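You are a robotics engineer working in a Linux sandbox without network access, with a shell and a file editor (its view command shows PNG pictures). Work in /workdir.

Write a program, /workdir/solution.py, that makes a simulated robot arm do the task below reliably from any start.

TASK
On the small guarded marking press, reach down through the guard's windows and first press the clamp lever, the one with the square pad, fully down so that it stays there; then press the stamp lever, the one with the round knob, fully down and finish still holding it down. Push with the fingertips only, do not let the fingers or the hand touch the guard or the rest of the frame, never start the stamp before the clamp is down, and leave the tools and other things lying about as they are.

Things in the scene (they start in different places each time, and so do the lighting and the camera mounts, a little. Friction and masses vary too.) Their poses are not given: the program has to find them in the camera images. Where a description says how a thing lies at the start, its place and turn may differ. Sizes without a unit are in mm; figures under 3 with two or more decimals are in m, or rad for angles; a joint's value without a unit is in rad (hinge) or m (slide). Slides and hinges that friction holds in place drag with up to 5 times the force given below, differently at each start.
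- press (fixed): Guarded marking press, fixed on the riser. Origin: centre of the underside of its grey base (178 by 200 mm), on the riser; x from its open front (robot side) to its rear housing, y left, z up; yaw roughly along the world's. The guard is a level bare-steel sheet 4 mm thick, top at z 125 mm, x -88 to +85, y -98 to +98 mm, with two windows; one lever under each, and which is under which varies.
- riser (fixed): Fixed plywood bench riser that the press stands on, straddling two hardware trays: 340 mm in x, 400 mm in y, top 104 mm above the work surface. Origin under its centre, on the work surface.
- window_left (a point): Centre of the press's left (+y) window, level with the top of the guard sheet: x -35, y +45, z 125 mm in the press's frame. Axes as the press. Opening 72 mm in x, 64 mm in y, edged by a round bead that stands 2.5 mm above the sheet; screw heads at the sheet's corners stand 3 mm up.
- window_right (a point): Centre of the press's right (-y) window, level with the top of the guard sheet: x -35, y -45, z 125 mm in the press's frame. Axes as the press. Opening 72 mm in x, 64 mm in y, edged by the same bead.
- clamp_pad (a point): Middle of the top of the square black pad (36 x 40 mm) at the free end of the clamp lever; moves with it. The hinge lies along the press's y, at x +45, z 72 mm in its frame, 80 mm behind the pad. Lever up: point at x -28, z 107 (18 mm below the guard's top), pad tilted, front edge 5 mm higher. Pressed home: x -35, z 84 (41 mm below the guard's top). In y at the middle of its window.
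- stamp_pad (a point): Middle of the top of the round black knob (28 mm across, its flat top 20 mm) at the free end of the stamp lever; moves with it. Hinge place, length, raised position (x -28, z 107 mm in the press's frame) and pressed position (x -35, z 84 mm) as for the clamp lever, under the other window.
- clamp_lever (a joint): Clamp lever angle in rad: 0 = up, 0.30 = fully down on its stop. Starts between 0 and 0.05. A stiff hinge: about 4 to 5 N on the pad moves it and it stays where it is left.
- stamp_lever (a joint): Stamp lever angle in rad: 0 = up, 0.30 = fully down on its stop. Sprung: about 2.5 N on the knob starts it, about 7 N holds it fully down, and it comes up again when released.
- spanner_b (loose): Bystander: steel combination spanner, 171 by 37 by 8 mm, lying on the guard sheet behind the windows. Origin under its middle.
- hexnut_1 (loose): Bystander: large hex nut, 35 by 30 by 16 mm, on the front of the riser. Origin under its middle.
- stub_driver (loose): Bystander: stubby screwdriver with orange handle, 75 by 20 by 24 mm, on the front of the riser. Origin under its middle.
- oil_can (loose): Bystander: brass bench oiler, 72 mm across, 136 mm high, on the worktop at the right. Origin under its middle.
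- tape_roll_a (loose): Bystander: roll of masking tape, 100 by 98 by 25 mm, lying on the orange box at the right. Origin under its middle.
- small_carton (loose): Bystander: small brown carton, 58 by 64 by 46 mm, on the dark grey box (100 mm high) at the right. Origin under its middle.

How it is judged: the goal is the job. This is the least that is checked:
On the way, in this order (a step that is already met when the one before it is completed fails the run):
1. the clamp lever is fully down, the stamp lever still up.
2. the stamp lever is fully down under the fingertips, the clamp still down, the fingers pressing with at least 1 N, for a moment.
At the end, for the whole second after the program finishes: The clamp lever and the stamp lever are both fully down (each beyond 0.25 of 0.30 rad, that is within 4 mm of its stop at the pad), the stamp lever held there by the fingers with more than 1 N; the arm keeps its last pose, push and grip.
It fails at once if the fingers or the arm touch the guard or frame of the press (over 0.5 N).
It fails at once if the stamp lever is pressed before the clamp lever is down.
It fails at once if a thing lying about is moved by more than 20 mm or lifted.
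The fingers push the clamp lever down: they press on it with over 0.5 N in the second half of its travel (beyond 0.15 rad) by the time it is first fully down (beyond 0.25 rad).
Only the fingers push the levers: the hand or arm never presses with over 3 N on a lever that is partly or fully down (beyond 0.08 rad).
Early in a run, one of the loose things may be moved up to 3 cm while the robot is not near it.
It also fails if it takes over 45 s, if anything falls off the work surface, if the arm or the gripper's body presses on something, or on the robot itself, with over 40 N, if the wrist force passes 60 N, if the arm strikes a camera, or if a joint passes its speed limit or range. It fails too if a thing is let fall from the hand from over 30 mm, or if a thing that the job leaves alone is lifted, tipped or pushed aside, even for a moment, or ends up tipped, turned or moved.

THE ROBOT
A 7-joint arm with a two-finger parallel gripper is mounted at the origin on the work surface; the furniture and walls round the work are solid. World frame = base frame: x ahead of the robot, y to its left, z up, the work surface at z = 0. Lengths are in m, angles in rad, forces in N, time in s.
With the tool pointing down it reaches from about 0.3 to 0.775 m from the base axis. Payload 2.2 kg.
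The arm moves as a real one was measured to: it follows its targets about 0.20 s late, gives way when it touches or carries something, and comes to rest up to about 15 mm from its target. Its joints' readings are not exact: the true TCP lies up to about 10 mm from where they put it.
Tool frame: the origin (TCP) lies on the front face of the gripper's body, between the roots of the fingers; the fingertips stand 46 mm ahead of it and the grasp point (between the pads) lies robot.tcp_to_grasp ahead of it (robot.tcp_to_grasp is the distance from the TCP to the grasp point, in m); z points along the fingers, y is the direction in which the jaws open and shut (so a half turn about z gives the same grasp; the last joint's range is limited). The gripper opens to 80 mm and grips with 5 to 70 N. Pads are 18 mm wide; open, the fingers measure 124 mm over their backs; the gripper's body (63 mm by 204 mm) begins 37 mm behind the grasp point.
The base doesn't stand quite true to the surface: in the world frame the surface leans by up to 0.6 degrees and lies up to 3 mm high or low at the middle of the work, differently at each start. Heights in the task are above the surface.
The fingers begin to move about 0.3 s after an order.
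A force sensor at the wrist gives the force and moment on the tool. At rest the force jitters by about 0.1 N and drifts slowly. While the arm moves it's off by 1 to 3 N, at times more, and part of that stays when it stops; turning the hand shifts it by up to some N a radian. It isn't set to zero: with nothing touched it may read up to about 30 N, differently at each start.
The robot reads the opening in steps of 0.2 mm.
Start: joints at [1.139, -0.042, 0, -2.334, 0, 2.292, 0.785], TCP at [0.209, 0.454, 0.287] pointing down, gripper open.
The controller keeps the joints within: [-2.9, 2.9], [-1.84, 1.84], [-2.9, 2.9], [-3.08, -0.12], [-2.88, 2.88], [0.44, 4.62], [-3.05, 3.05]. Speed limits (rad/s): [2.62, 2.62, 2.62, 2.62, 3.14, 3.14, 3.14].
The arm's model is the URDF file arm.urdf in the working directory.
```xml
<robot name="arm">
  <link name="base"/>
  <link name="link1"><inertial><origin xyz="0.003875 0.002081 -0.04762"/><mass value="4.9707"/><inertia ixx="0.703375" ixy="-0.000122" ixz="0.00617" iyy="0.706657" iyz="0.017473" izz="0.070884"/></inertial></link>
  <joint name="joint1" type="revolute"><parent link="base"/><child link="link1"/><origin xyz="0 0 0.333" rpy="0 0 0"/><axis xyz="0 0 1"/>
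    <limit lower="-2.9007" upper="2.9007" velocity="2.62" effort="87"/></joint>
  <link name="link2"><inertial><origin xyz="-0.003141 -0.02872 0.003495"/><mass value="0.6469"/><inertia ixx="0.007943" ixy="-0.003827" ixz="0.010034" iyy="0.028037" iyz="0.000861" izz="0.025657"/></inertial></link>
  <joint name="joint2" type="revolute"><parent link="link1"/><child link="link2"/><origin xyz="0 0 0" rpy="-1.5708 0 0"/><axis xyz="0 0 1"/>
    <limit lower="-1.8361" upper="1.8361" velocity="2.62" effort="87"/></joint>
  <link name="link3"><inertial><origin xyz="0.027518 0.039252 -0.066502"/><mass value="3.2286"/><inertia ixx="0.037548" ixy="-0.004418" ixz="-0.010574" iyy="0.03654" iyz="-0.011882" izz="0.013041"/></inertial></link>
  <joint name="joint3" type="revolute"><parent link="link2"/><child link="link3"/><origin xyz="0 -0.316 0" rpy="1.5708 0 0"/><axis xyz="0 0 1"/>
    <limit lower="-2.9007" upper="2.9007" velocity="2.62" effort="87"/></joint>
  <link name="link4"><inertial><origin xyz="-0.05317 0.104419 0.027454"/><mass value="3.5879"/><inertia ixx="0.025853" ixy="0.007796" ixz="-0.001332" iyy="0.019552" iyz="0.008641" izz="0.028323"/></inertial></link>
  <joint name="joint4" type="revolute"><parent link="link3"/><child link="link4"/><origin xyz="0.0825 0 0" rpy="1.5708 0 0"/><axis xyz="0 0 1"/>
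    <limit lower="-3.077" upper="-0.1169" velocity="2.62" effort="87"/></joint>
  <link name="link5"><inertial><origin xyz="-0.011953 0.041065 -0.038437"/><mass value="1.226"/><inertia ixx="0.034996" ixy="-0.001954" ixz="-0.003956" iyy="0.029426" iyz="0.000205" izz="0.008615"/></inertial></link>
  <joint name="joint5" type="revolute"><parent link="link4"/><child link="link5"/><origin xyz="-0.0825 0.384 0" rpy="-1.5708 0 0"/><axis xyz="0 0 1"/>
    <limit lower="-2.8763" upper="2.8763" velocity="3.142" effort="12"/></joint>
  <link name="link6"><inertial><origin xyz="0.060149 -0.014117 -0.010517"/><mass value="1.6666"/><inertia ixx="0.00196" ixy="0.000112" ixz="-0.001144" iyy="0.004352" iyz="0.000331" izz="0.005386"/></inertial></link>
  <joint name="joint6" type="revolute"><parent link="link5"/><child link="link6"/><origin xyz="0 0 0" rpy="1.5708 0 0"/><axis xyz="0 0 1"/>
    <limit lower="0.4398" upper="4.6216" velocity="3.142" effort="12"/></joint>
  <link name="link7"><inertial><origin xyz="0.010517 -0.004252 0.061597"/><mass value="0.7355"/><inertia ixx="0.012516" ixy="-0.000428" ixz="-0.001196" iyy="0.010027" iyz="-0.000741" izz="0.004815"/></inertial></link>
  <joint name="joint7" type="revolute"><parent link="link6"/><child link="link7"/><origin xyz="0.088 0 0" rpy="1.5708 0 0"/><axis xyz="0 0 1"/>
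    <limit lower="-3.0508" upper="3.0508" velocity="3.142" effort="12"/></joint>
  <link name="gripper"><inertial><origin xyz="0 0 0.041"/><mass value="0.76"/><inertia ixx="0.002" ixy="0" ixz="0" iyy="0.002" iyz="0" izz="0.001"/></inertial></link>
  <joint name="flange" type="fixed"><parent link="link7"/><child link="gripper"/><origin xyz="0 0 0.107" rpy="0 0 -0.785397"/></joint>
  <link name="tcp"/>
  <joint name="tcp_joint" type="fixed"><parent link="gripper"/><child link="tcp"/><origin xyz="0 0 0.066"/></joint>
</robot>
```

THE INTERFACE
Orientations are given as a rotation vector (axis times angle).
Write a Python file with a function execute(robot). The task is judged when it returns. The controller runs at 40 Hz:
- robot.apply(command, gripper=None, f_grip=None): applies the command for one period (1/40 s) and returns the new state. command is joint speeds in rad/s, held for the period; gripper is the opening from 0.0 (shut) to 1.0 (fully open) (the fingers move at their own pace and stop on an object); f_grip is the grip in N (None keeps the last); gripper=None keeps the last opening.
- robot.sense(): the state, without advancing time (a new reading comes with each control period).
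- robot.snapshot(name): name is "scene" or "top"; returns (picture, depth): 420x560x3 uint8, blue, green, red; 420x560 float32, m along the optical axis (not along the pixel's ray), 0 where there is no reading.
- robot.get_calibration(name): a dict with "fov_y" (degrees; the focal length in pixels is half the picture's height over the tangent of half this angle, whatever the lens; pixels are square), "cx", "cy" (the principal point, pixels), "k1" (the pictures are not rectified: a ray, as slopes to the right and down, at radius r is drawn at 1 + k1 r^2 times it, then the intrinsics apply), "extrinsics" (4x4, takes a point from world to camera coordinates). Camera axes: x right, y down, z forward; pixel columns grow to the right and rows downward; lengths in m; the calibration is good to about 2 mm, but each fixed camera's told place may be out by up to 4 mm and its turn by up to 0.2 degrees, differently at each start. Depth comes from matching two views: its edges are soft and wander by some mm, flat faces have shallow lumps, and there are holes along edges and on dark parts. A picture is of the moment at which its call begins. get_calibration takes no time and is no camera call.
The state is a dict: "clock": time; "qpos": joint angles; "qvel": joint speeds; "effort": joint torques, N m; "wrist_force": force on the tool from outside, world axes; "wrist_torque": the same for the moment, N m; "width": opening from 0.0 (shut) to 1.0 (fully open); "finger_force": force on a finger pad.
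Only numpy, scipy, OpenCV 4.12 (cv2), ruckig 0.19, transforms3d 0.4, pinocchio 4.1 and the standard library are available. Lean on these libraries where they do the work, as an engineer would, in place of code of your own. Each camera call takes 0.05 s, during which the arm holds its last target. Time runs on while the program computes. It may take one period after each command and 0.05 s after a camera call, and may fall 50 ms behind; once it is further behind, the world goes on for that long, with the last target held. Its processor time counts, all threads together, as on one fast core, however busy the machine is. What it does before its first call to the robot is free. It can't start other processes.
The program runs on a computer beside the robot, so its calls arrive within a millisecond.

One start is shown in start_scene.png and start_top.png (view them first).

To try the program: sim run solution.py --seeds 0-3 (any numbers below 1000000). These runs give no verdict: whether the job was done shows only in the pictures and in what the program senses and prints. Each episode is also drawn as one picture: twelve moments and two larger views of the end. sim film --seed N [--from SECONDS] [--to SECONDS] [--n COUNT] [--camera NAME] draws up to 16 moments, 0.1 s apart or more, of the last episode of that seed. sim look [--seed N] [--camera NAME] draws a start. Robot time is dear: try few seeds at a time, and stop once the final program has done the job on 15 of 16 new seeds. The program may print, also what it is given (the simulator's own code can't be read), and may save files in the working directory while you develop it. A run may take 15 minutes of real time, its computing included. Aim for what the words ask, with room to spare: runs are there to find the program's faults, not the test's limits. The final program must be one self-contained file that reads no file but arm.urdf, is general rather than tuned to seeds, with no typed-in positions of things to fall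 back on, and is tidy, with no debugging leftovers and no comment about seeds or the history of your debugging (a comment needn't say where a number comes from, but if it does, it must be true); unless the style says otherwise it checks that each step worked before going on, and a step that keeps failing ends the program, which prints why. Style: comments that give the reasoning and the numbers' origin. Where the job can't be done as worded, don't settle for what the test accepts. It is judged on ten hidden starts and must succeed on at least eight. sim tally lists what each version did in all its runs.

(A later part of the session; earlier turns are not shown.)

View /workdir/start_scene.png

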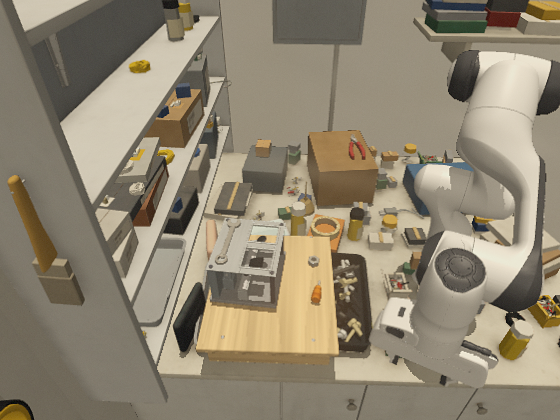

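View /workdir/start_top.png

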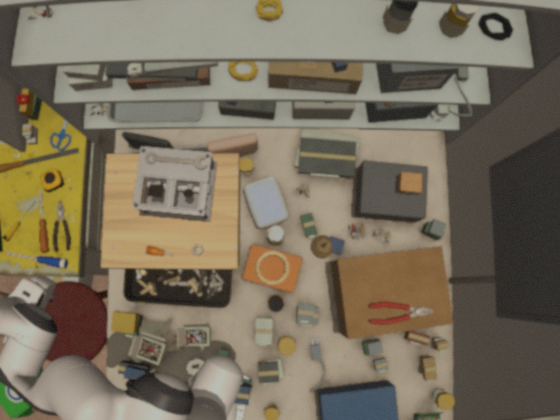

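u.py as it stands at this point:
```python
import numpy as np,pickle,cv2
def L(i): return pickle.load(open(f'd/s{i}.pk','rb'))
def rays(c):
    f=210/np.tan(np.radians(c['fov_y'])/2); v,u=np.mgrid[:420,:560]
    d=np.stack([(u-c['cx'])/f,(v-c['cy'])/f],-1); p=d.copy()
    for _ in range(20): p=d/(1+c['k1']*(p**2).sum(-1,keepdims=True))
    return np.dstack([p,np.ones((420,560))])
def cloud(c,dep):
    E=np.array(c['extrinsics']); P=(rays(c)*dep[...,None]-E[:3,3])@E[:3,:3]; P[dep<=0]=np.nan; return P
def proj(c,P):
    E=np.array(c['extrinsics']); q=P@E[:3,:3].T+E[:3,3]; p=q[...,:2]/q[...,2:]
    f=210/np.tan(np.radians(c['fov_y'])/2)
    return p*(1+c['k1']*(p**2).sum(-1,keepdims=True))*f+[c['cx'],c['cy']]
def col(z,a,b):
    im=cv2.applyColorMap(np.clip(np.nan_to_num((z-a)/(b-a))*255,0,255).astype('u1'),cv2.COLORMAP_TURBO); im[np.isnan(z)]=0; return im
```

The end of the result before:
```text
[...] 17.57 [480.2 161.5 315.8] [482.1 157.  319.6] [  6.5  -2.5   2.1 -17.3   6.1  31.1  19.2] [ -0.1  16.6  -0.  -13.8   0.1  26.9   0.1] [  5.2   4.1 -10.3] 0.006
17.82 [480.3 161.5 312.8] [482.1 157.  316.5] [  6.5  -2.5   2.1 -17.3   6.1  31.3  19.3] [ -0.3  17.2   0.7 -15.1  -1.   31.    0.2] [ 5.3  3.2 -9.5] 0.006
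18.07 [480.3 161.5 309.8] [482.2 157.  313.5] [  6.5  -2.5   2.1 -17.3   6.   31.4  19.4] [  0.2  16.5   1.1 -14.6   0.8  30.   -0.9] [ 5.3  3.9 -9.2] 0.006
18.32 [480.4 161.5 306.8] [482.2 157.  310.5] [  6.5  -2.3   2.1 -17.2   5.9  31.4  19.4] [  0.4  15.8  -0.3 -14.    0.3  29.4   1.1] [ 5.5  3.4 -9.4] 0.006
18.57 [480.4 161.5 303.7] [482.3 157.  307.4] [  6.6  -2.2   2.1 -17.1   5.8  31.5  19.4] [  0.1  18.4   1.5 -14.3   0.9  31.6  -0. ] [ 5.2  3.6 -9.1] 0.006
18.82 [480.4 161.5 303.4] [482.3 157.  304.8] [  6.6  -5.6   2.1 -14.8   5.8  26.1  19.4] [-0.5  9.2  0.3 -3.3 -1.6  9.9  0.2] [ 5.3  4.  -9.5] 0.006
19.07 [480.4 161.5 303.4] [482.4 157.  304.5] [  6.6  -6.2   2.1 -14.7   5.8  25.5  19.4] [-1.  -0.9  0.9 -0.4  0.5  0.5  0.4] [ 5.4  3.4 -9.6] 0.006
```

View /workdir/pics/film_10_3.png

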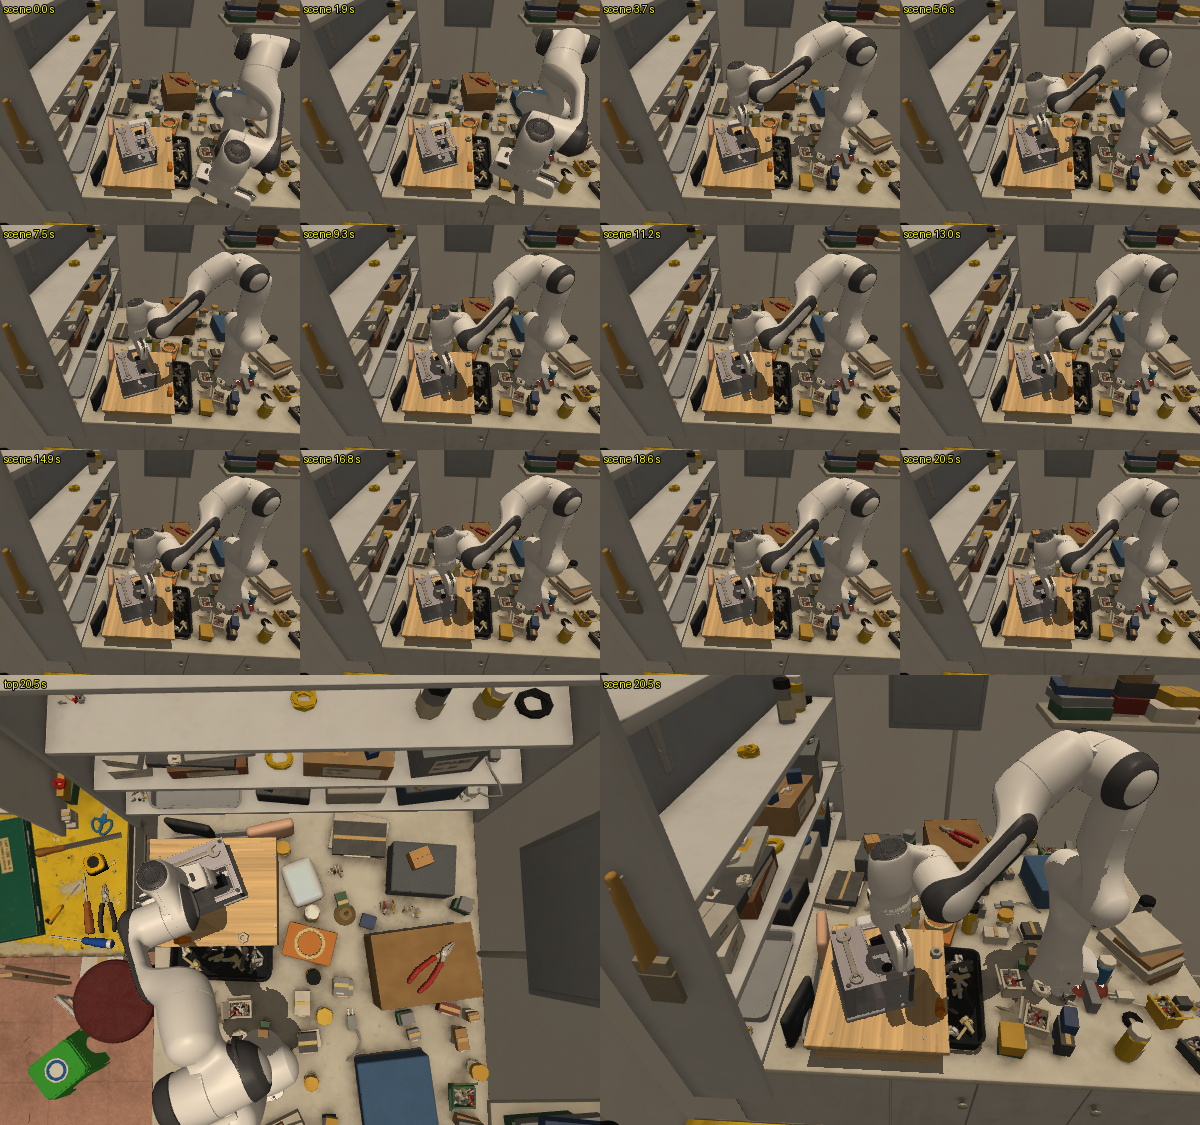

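```bash
cd /workdir; cat > solution.py <<'E'
"""Work the guarded marking press: clamp lever down, then hold the stamp down.

The shut fingers are 44 mm over their backs in a 64 mm window, and with a lever
home the gripper's body is only 2.5 mm above the window's bead. Neither the
joint readings nor the camera mounts are that good, so:
- the press and the robot's own wrist are located by the same camera, whose
  errors then cancel;
- a feedback loop round the arm's controller takes out its friction error;
- each stroke ends on the lever's stop as felt by the wrist, not at a height.

Units are m, rad, N and s. Sizes are from the task sheet unless marked.
"""
import cv2
import numpy as np
import pinocchio as pin
import ruckig
from scipy import ndimage, optimize

DT = 1 / 40
FINGER_LENGTH = 0.046
GRIP = 40.0                  # firm, so that side loads do not part the fingers

# The press, in its own frame.
RISER_TOP = 0.104
GUARD_Z = 0.125
WINDOW_X, WINDOW_Y = -0.035, 0.045
PAD_UP_X, PAD_UP_Z, PAD_HOME_Z = -0.028, 0.107, 0.084
HINGE_X, HINGE_Z = 0.045, 0.072
# Screw heads on the guard, measured in rectified scene pictures.
SCREWS = np.array([(x, y) for x in (-0.078, 0.074) for y in (-0.088, 0.088)])

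# Fingertip heights in the press's frame.
TRAVEL_Z = GUARD_Z + 0.080   # swinging in, well over the spanner
HOVER_Z = GUARD_Z + 0.030    # clear even before the hand has been located
# A raised pad slopes, so it meets the front edge of the 18 mm wide fingertips,
# 9 mm * sin(0.3) above its middle.
TIP_HALF_WIDTH = 0.009
TOUCH_Z = PAD_UP_Z + 0.0027


class StepFailed(Exception):
    """A step did not work and it is not safe to go on."""


def turn(yaw):
    return pin.rpy.rpyToMatrix(0.0, 0.0, yaw)


def to_world(frame, points):
    return np.asarray(points) @ frame.rotation.T + frame.translation


def to_frame(frame, points):
    return (points - frame.translation) @ frame.rotation


def level_grid(centre, half_size, pitch):
    """A square, level grid of 3-D points round a centre."""
    n = round(half_size / pitch)
    x, y = np.mgrid[-n:n + 1, -n:n + 1] * pitch
    return np.dstack([x, y, np.zeros_like(x)]) + centre


def retry(step, *args, tries=3):
    for _ in range(tries - 1):
        try:
            return step(*args)
        except StepFailed as why:
            print(f"Trying again: {why}")
    return step(*args)


# ---------------------------------------------------------------- seeing

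class View:
    """One camera's brightness and world points, averaged over a few frames."""

    def __init__(self, robot, name, frames=4):
        pictures, depths = zip(*(robot.snapshot(name) for _ in range(frames)))
        self.grey = np.mean(pictures, axis=(0, 3), dtype=np.float32)
        readings = np.count_nonzero(depths, axis=0)
        depth = np.sum(depths, axis=0) / np.maximum(readings, 1)
        depth[2 * readings < frames] = np.nan

        cal = robot.get_calibration(name)
        rows, cols = depth.shape
        focal = rows / 2 / np.tan(np.radians(cal["fov_y"]) / 2)
        self.matrix = np.array([[focal, 0, cal["cx"]], [0, focal, cal["cy"]], [0, 0, 1]])
        self.lens = np.array([cal["k1"], 0, 0, 0])
        self.pose = pin.SE3(np.array(cal["extrinsics"])).inverse()
        pixels = np.dstack(np.meshgrid(np.arange(cols), np.arange(rows))).astype(float)
        slopes = cv2.undistortPoints(pixels.reshape(-1, 1, 2), self.matrix, self.lens)
        rays = np.dstack([slopes.reshape(rows, cols, 2), np.ones((rows, cols))])
        self.points = to_world(self.pose, rays * depth[..., None])

    def sample(self, image, grid):
        """The image's values where a grid of world points is seen."""
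        pixels, _ = cv2.projectPoints(to_frame(self.pose, grid).reshape(-1, 3),
                                      np.zeros(3), np.zeros(3), self.matrix, self.lens)
        pixels = pixels.reshape(*grid.shape[:2], 2).astype(np.float32)
        return cv2.remap(image.astype(np.float32), pixels, None, cv2.INTER_LINEAR)


def on_sheet(points, inset=0.0):
    """Which points (press frame) are over the guard's metal, `inset` from any edge."""
    x, y = points[..., 0], np.abs(points[..., 1])
    outline = (x > -0.088 + inset) & (x < 0.085 - inset) & (y < 0.098 - inset)
    window = (abs(x - WINDOW_X) < 0.036 + inset) & (abs(y - WINDOW_Y) < 0.032 + inset)
    return outline & ~window


def find_press(view):
    """The press's frame to a few mm, from the guard's outline in the depth image."""
    height, pitch, half = RISER_TOP + GUARD_Z, 0.003, 0.15
    reach = level_grid((0.5, 0.0, height), 0.5, pitch)   # the bench ahead of the arm
    seen = view.sample(abs(view.points[..., 2] - height) < 0.016, reach)
    template = level_grid((0, 0, 0), half, pitch)
    matches = []
    for yaw in np.radians(np.arange(-50, 51, 2)):
        shape = on_sheet(template @ turn(yaw)).astype(np.float32)
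        _, score, _, (col, row) = cv2.minMaxLoc(
            cv2.matchTemplate(seen, shape, cv2.TM_CCOEFF_NORMED))
        matches.append((score, yaw, row, col))
    score, yaw, row, col = max(matches)
    if score < 0.65:         # a guard in plain view was measured to score about 0.9
        raise StepFailed(f"the guard is not in view (match {score:.2f})")
    press = pin.SE3(turn(yaw), reach[row, col] + (half, half, -GUARD_Z))

    # Height from the bare sheet: off its soft edges and ahead of the spanner.
    local = to_frame(press, view.points)
    above = local[..., 2] - GUARD_Z
    bare = on_sheet(local, 0.007) & (local[..., 0] < 0.03) & (abs(above) < 0.016)
    press.translation[2] += np.median(above[bare])
    return press


def refine_press(view, press):
    """Refit the frame to the dark screw heads; picture edges do not wander as depth's do."""
    pitch = 0.0005
    radius = np.linalg.norm(level_grid((0, 0, 0), 0.008, pitch), axis=2)
    head, surround = radius < 0.005, (radius > 0.0065) & (radius < 0.0075)
    found = []
    for screw in SCREWS:
        grid = level_grid((*screw, GUARD_Z + 0.002), 0.018, pitch)
        patch = np.log(view.sample(view.grey, to_world(press, grid)) + 5)
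        # A head is darker than nearly all that surrounds it, unlike a shadow's edge.
        contrast = (ndimage.percentile_filter(patch, 15, footprint=surround)
                    - cv2.filter2D(patch, -1, head / head.sum()))
        found.append(grid[ndimage.maximum_position(contrast)][:2])

    def misfit(p):
        return (SCREWS @ turn(p[2])[:2, :2].T + p[:2] - found).ravel()

    fit = optimize.least_squares(misfit, np.zeros(3), loss="cauchy", f_scale=0.0015)
    if np.sum(np.linalg.norm(fit.fun.reshape(-1, 2), axis=1) < 0.003) < 3:
        raise StepFailed("fewer than three of the guard's screws were found")
    return press * pin.SE3(turn(fit.x[2]), np.array([*fit.x[:2], 0.0]))


def squareness(view, press, y):
    """How well a pad-sized rectangle can be filled with black under a window (1 = fully)."""
    pitch = 0.001
    patch = view.sample(view.grey, to_world(press, level_grid((PAD_UP_X, y, PAD_UP_Z), 0.026, pitch)))
    # 28 x 32 mm fits inside the square pad, but its rim lies outside the knob.
    rim = np.ones((29, 33))
    rim[3:-3, 3:-3] = 0
    rim_level = cv2.matchTemplate(patch, (rim / rim.sum()).astype(np.float32), cv2.TM_CCORR).min()
    black_level = cv2.blur(patch, (13, 13)).min()
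    return (black_level + 5) / (rim_level + 5)


def survey(robot):
    """The press's frame as the scene camera sees it, and the clamp lever's y in it."""
    scene, top = View(robot, "scene"), View(robot, "top")
    press = refine_press(scene, find_press(scene))
    # Only the top camera sees the whole of both pads.
    press_from_top = find_press(top)
    if np.linalg.norm(press.translation - press_from_top.translation) > 0.03:
        raise StepFailed("the cameras disagree about where the press is")
    left, right = (squareness(top, press_from_top, y) for y in (WINDOW_Y, -WINDOW_Y))
    if abs(left - right) < 0.1:
        raise StepFailed("the square pad cannot be told from the round knob")
    return press, WINDOW_Y if left > right else -WINDOW_Y


def locate_hand(robot, arm):
    """Where the scene camera sees the hand, less where the joint readings put it.

    The gripper's body hides the fingers, but the round wrist shares their axis.
    Measured in depth images, it is 43.5 mm in radius from 95 to 180 mm above the
    TCP, with a waist 4.5 mm deep at 137 mm, which gives the height.
    """
    view = View(robot, "scene")
    tcp = arm.tcp()
    points = to_frame(tcp, view.points).reshape(-1, 3)
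    to_camera = to_frame(tcp, view.pose.translation)[:2]
    to_camera /= np.linalg.norm(to_camera)

    def misfit(shift, wrist):
        x, y, z = (wrist - shift).T
        return np.hypot(x, y) - 0.0435 + 0.0045 * np.exp(-((z + 0.137) / 0.015) ** 2)

    shift = np.zeros(3)
    for band in (0.020, 0.008, 0.005):
        x, y, z = (points - shift).T
        # Depth is smeared towards the outline: keep within 55 degrees of face on.
        facing = x * to_camera[0] + y * to_camera[1] > 0.57 * np.hypot(x, y)
        wrist = points[facing & (z < -0.095) & (z > -0.180) & (abs(misfit(shift, points)) < band)]
        if len(wrist) < 300:
            raise StepFailed("the wrist is not in view")
        fit = optimize.least_squares(misfit, shift, args=(wrist,), loss="soft_l1", f_scale=0.001)
        shift = fit.x
    if np.median(abs(fit.fun)) > 0.002 or np.linalg.norm(shift) > 0.025:
        raise StepFailed("what the camera sees does not fit the wrist")
    return tcp.rotation @ shift


# ---------------------------------------------------------------- moving

class Arm:
    """Fingertip motion, with a PI loop on the joint readings round the soft controller."""

    LAG = 0.2                # fed forward
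    KP, KI = 1.5, 6.0        # modest against that lag, so the loop does not ring
    MAX_TRIM = 0.15          # bounds the integrator, and with it the push
    MAX_SPEED = 1.8          # well inside the lowest joint limit, 2.62 rad/s

    def __init__(self, robot):
        self.model = pin.buildModelFromUrdf("arm.urdf")
        self.data = self.model.createData()
        self.frame = self.model.getFrameId("tcp")
        self.robot = robot
        self.state = robot.sense()
        self.wanted = np.array(self.state["qpos"])   # where the joints should be
        self.target = self.wanted.copy()             # what the controller has been told
        self.trim = np.zeros(7)

    def tcp(self, q=None):
        pin.framesForwardKinematics(self.model, self.data, self.state["qpos"] if q is None else q)
        return self.data.oMf[self.frame].copy()

    def tip(self, press, q=None):
        return to_frame(press, to_world(self.tcp(q), (0, 0, FINGER_LENGTH)))

    def solve(self, press, tip):
        """Joints that put the fingertips at `tip` (press frame), pointing down.

        The long side of the gripper's body lies along the press's y: along x it
        would come down on the spanner.
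        """
        goal = press * pin.SE3(np.diag([1.0, -1.0, -1.0]), np.add(tip, (0, 0, FINGER_LENGTH)))
        q = self.wanted.copy()
        for _ in range(60):
            now = self.tcp(q)
            error = np.r_[goal.translation - now.translation,
                          pin.log3(goal.rotation @ now.rotation.T)]
            if abs(error).max() < 1e-6:
                return q
            jacobian = pin.computeFrameJacobian(self.model, self.data, q, self.frame,
                                                pin.LOCAL_WORLD_ALIGNED)
            jacobian[:, 2] = 0   # the spare joint stays put, which keeps the elbow up
            q = np.clip(q + np.clip(np.linalg.pinv(jacobian) @ error, -0.3, 0.3),
                        self.model.lowerPositionLimit + 0.1, self.model.upperPositionLimit - 0.1)
        raise StepFailed("the press is out of reach")

    def send(self, target):
        speed = np.clip((target - self.target) / DT, -self.MAX_SPEED, self.MAX_SPEED)
        self.state = self.robot.apply(speed, gripper=0.0, f_grip=GRIP)
        self.target = self.target + speed * DT

    def track(self, q):
        """Steer the joints towards q for one period."""
        error = self.wanted - self.state["qpos"]
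        speed = (q - self.wanted) / DT
        # Only friction-sized errors are integrated, so fast moves do not wind it up.
        self.trim = np.clip(self.trim + self.KI * DT * np.clip(error, -0.01, 0.01),
                            -self.MAX_TRIM, self.MAX_TRIM)
        self.wanted = q
        self.send(q + self.LAG * speed + self.KP * error + self.trim)

    def hold(self, seconds):
        """Leave the target as it is; returns the mean upward force reading."""
        readings = []
        for _ in range(round(seconds / DT)):
            self.send(self.target)
            readings.append(self.state["wrist_force"][2])
        return np.mean(readings)

    def swing(self, press, tip):
        """A joint-space move, for open air."""
        for q in profile(self.wanted, self.solve(press, tip), 0.8, 1.5, 6.0):
            self.track(q)

    def line(self, press, tip, speed=0.08):
        for point in profile(self.tip(press, self.wanted), tip, speed, 0.25, 1.5):
            self.track(self.solve(press, point))

    def settle(self):
        """Wait until the TCP has kept within 0.8 mm and 0.25 degrees of its goal for 0.2 s."""
        goal, calm = self.tcp(self.wanted), 0
        for _ in range(round(4 / DT)):
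            self.track(self.wanted)
            error = pin.log6(goal.actInv(self.tcp()))
            near = np.linalg.norm(error.linear) < 0.0008 and np.linalg.norm(error.angular) < 0.0044
            calm = calm + 1 if near else 0
            if calm * DT >= 0.2:
                return
        raise StepFailed("the arm does not settle where it is sent")


def profile(start, goal, speed, acceleration, jerk):
    """A straight, jerk-limited move from rest to rest, one point a period."""
    n = len(start)
    move = ruckig.InputParameter(n)
    move.current_position, move.target_position = list(start), list(goal)
    move.max_velocity, move.max_acceleration = [speed] * n, [acceleration] * n
    move.max_jerk = [jerk] * n
    move.synchronization = ruckig.Synchronization.Phase
    path = ruckig.Trajectory(n)
    ruckig.Ruckig(n).calculate(move, path)
    for t in np.arange(DT, path.duration + DT, DT):
        yield np.array(path.at_time(min(t, path.duration))[0])


# ---------------------------------------------------------------- pressing

def stroke_point(y, z):
    """The fingertips' place at height z: they follow the pad's arc so as not to drag on it."""
    radius = np.hypot(HINGE_X - WINDOW_X + TIP_HALF_WIDTH, PAD_HOME_Z - HINGE_Z)
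    rise = np.clip(z, PAD_HOME_Z, TOUCH_Z) - HINGE_Z
    return np.array([HINGE_X - np.sqrt(radius ** 2 - rise ** 2) + TIP_HALF_WIDTH, y, z])


def push_home(arm, press, y, name):
    """Press the lever under the window at y on to its stop; returns the force sensor's zero."""
    arm.line(press, stroke_point(y, HOVER_Z))
    z = TOUCH_Z + 0.008
    arm.line(press, stroke_point(y, z), speed=0.04)
    arm.settle()
    zero = arm.hold(0.3)

    heights, forces, touched = [], [], None
    while True:
        height, force = arm.tip(press)[2], arm.state["wrist_force"][2] - zero
        heights.append(height)
        forces.append(force)
        if touched is None and len(forces) >= 4 and min(forces[-4:]) > 1.5:
            touched = heights[-4]
        travel = 0.0 if touched is None else touched - height
        near_stop = travel > 0.018
        if near_stop:
            behind = np.array(heights) - height
            sliding = np.median(np.array(forces)[(behind > 0.001) & (behind < 0.004)])
            if np.mean(forces[-3:]) > sliding + 4.0:
                return zero
        if travel > 0.028 or height < PAD_HOME_Z - 0.006:
            raise StepFailed(f"no stop was felt under the {name} lever")
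        if force > 38.0 or height - z > 0.015:
            raise StepFailed(f"the {name} lever is jammed")
        z -= DT * (0.004 if near_stop else 0.010)
        arm.track(arm.solve(press, stroke_point(y, z)))


def press_clamp(arm, press, y):
    zero = push_home(arm, press, y, "clamp")
    arm.hold(0.2)
    arm.line(press, stroke_point(y, arm.tip(press)[2] + 0.008), speed=0.02)
    arm.settle()
    if arm.hold(0.2) - zero > 3.0:
        raise StepFailed("the clamp lever came up again with the fingers")
    arm.line(press, stroke_point(y, HOVER_Z))


def press_stamp(arm, press, y):
    zero = push_home(arm, press, y, "stamp")
    force = arm.hold(1.0) - zero
    print(f"Clamp down; stamp held on its stop with {force:.1f} N.")


def execute(robot):
    arm = Arm(robot)
    try:
        seen, clamp_y = retry(survey, robot)

        # Rise without turning, then swing in over the clamp's window.
        here = pin.SE3(arm.tcp().rotation @ np.diag([1.0, -1.0, -1.0]), seen.translation)
        arm.swing(here, (*arm.tip(here)[:2], TRAVEL_Z))
        arm.swing(seen, stroke_point(clamp_y, TRAVEL_Z))
        arm.line(seen, stroke_point(clamp_y, HOVER_Z))
        arm.settle()

        # The press's frame in the terms of the joint readings.
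        press = pin.SE3(seen.rotation, seen.translation - retry(locate_hand, robot, arm))
        press_clamp(arm, press, clamp_y)
        press_stamp(arm, press, -clamp_y)
    except StepFailed as why:
        print(f"Stopped: {why}")
E
cat > tail.py <<'E'

import pickle
_ex=execute; G={'log':[],'snap':[],'ph':[]}
np.set_printoptions(precision=1,suppress=True,linewidth=200)
def _w(n,f):
    o=globals()[n]
    def g(*a):
        t=len(G['log']); r=None
        try: r=o(*a); return r
        finally: f(a,r,t)
    globals()[n]=g
_w('squareness',lambda a,r,t:print('sq %.2f'%r,end=' '))
_w('survey',lambda a,r,t:r and print('press',r[0].translation*1e3,np.degrees(pin.rpy.matrixToRpy(r[0].rotation)[2]).round(1),r[1]))
_w('locate_hand',lambda a,r,t:r is None or print('hand',r*1e3))
_w('push_home',lambda a,r,t:G['ph'].append((t,len(G['log']),a[1].homogeneous,a[2],r)))
class R:
    def __init__(s,r): s.r=r
    def __getattr__(s,n): return getattr(s.r,n)
    def apply(s,c,**k): st=s.r.apply(c,**k); G['log'].append((c,st)); return st
    def snapshot(s,n): x=s.r.snapshot(n); G['snap'].append((n,len(G['log']),x)); return x
def execute(robot):
    r=R(robot); _ex(r); G['end']=len(G['log'])
    for _ in range(40): r.apply(np.zeros(7))
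    G['cal']={n:robot.get_calibration(n) for n in('top','scene')}
    k='%.6f'%abs(G['cal']['top']['extrinsics'][0][3]); print('key',k)
    pickle.dump(G,open(f'd/r{k}.pk','wb'))
E
cat > off.py <<'E'
from u import L
from solution import *
import solution,time
np.set_printoptions(precision=1,suppress=True,linewidth=200)
class F:
    def __init__(s,D,S): s.D=D;s.S=S;s.k=0
    def snapshot(s,n): s.k+=1; return s.S[n][s.k%len(s.S[n])]
    def get_calibration(s,n): return s.D[n+'c']
    def tcp(s): return pin.SE3(s.S['T'])
o=optimize.least_squares
def ls(*a,**k):
    r=o(*a,**k); print('   res',r.fun*1e3 if len(r.fun)<9 else (len(r.fun),round(np.median(abs(r.fun))*1e3,2)),end=''); return r
optimize.least_squares=ls
for i in range(6):
    D=L(i); r=F(D,D); t=time.time(); p,y=survey(r); t=time.time()-t; v=View(r,'top'); pt=find_press(v)
    print(i,p.translation*1e3,np.degrees(pin.rpy.matrixToRpy(p.rotation)[2]).round(1),y,['%.2f'%squareness(v,pt,y) for y in(.045,-.045)],round(t,2))
for i in range(4):
    D=L(f'h{i}')
    for h in D['h']: r=F(D,h); print(i,locate_hand(r,r)*1e3)
E
python3 off.py
```

```text
   res [-0.3 -1.6 -0.2  1.4  0.2 -1.4  0.3  1.6]0 [513.7 114.  107. ] -0.3 -0.045 ['0.39', '0.79'] 0.42
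   res [-0.1 -0.2 -0.7  0.8  0.4 -0.8  0.3  0.2]1 [518.5 141.5  99.1] -14.8 -0.045 ['0.42', '0.84'] 0.33
   res [-0.5 -1.  -0.2  1.   0.5 -1.   0.3  1. ]2 [532.1 197.1  99.4] -4.6 -0.045 ['0.34', '0.74'] 0.31
   res [-0.3 -0.1  0.2 -0.2  0.1  1.6  0.1 -0.5]3 [532.8 150.1 101.1] 20.4 -0.045 ['0.47', '0.79'] 0.3
   res [  0.4   0.4  -3.6 -16.2  -0.2  -0.1   0.4  -0.1]4 [517.9 105.1 106.7] 6.7 -0.045 ['0.42', '0.76'] 0.31
   res [  0.    0.2  -2.7 -15.9  -0.   -0.5   0.8   0.5]5 [538.8 148.6 105.1] 11.6 0.045 ['0.77', '0.35'] 0.32
   res (950, np.float64(0.6))   res (959, np.float64(0.61))   res (958, np.float64(0.61))0 [-6.2  0.9  4.3]
   res (933, np.float64(0.58))   res (950, np.float64(0.57))   res (950, np.float64(0.57))0 [-7.   0.9  5.2]
   res (1051, np.float64(0.71))   res (1055, np.float64(0.75))   res (1059, np.float64(0.75))0 [-5.8  1.3  5.8]
   res (1064, np.float64(0.73))   res (1077, np.float64(0.77))   res (1078, np.float64(0.77))0 [-6.7  0.6  6.3]
   res (984, np.float64(0.61))   res (977, np.float64(0.61))   res (977, np.float64(0.61))1 [0.9 0.5 1.4]
   res (986, np.float64(0.72))   res (980, np.float64(0.72))   res (982, np.float64(0.72))1 [0.  0.3 1.6]
   res (1085, np.float64(0.57))   res (1076, np.float64(0.56))   res (1077, np.float64(0.56))1 [-0.3  0.7 -2.6]
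   res (1101, np.float64(0.56))   res (1088, np.float64(0.56))   res (1087, np.float64(0.56))1 [-0.   0.5 -1.1]
   res (1083, np.float64(0.71))   res (1038, np.float64(0.71))   res (1037, np.float64(0.71))2 [-3.   3.8 -1.4]
   res (1076, np.float64(0.58))   res (1042, np.float64(0.58))   res (1042, np.float64(0.58))2 [-3.2  3.7  0.1]
   res (1207, np.float64(0.61))   res (1169, np.float64(0.6))   res (1170, np.float64(0.6))2 [-3.3  3.7 -0.8]
   res (1214, np.float64(0.76))   res (1167, np.float64(0.75))   res (1167, np.float64(0.75))2 [-3.1  3.9 -1.2]
   res (985, np.float64(0.78))   res (969, np.float64(0.79))   res (969, np.float64(0.79))3 [-0.2  0.5  1.4]
   res (984, np.float64(0.87))   res (969, np.float64(0.87))   res (972, np.float64(0.87))3 [-0.5  0.3  2.2]
   res (1050, np.float64(0.69))   res (1058, np.float64(0.7))   res (1058, np.float64(0.7))3 [-0.3  0.6  3.5]
   res (1055, np.float64(0.67))   res (1059, np.float64(0.68))   res (1062, np.float64(0.68))3 [0.2 0.7 2.9]
```

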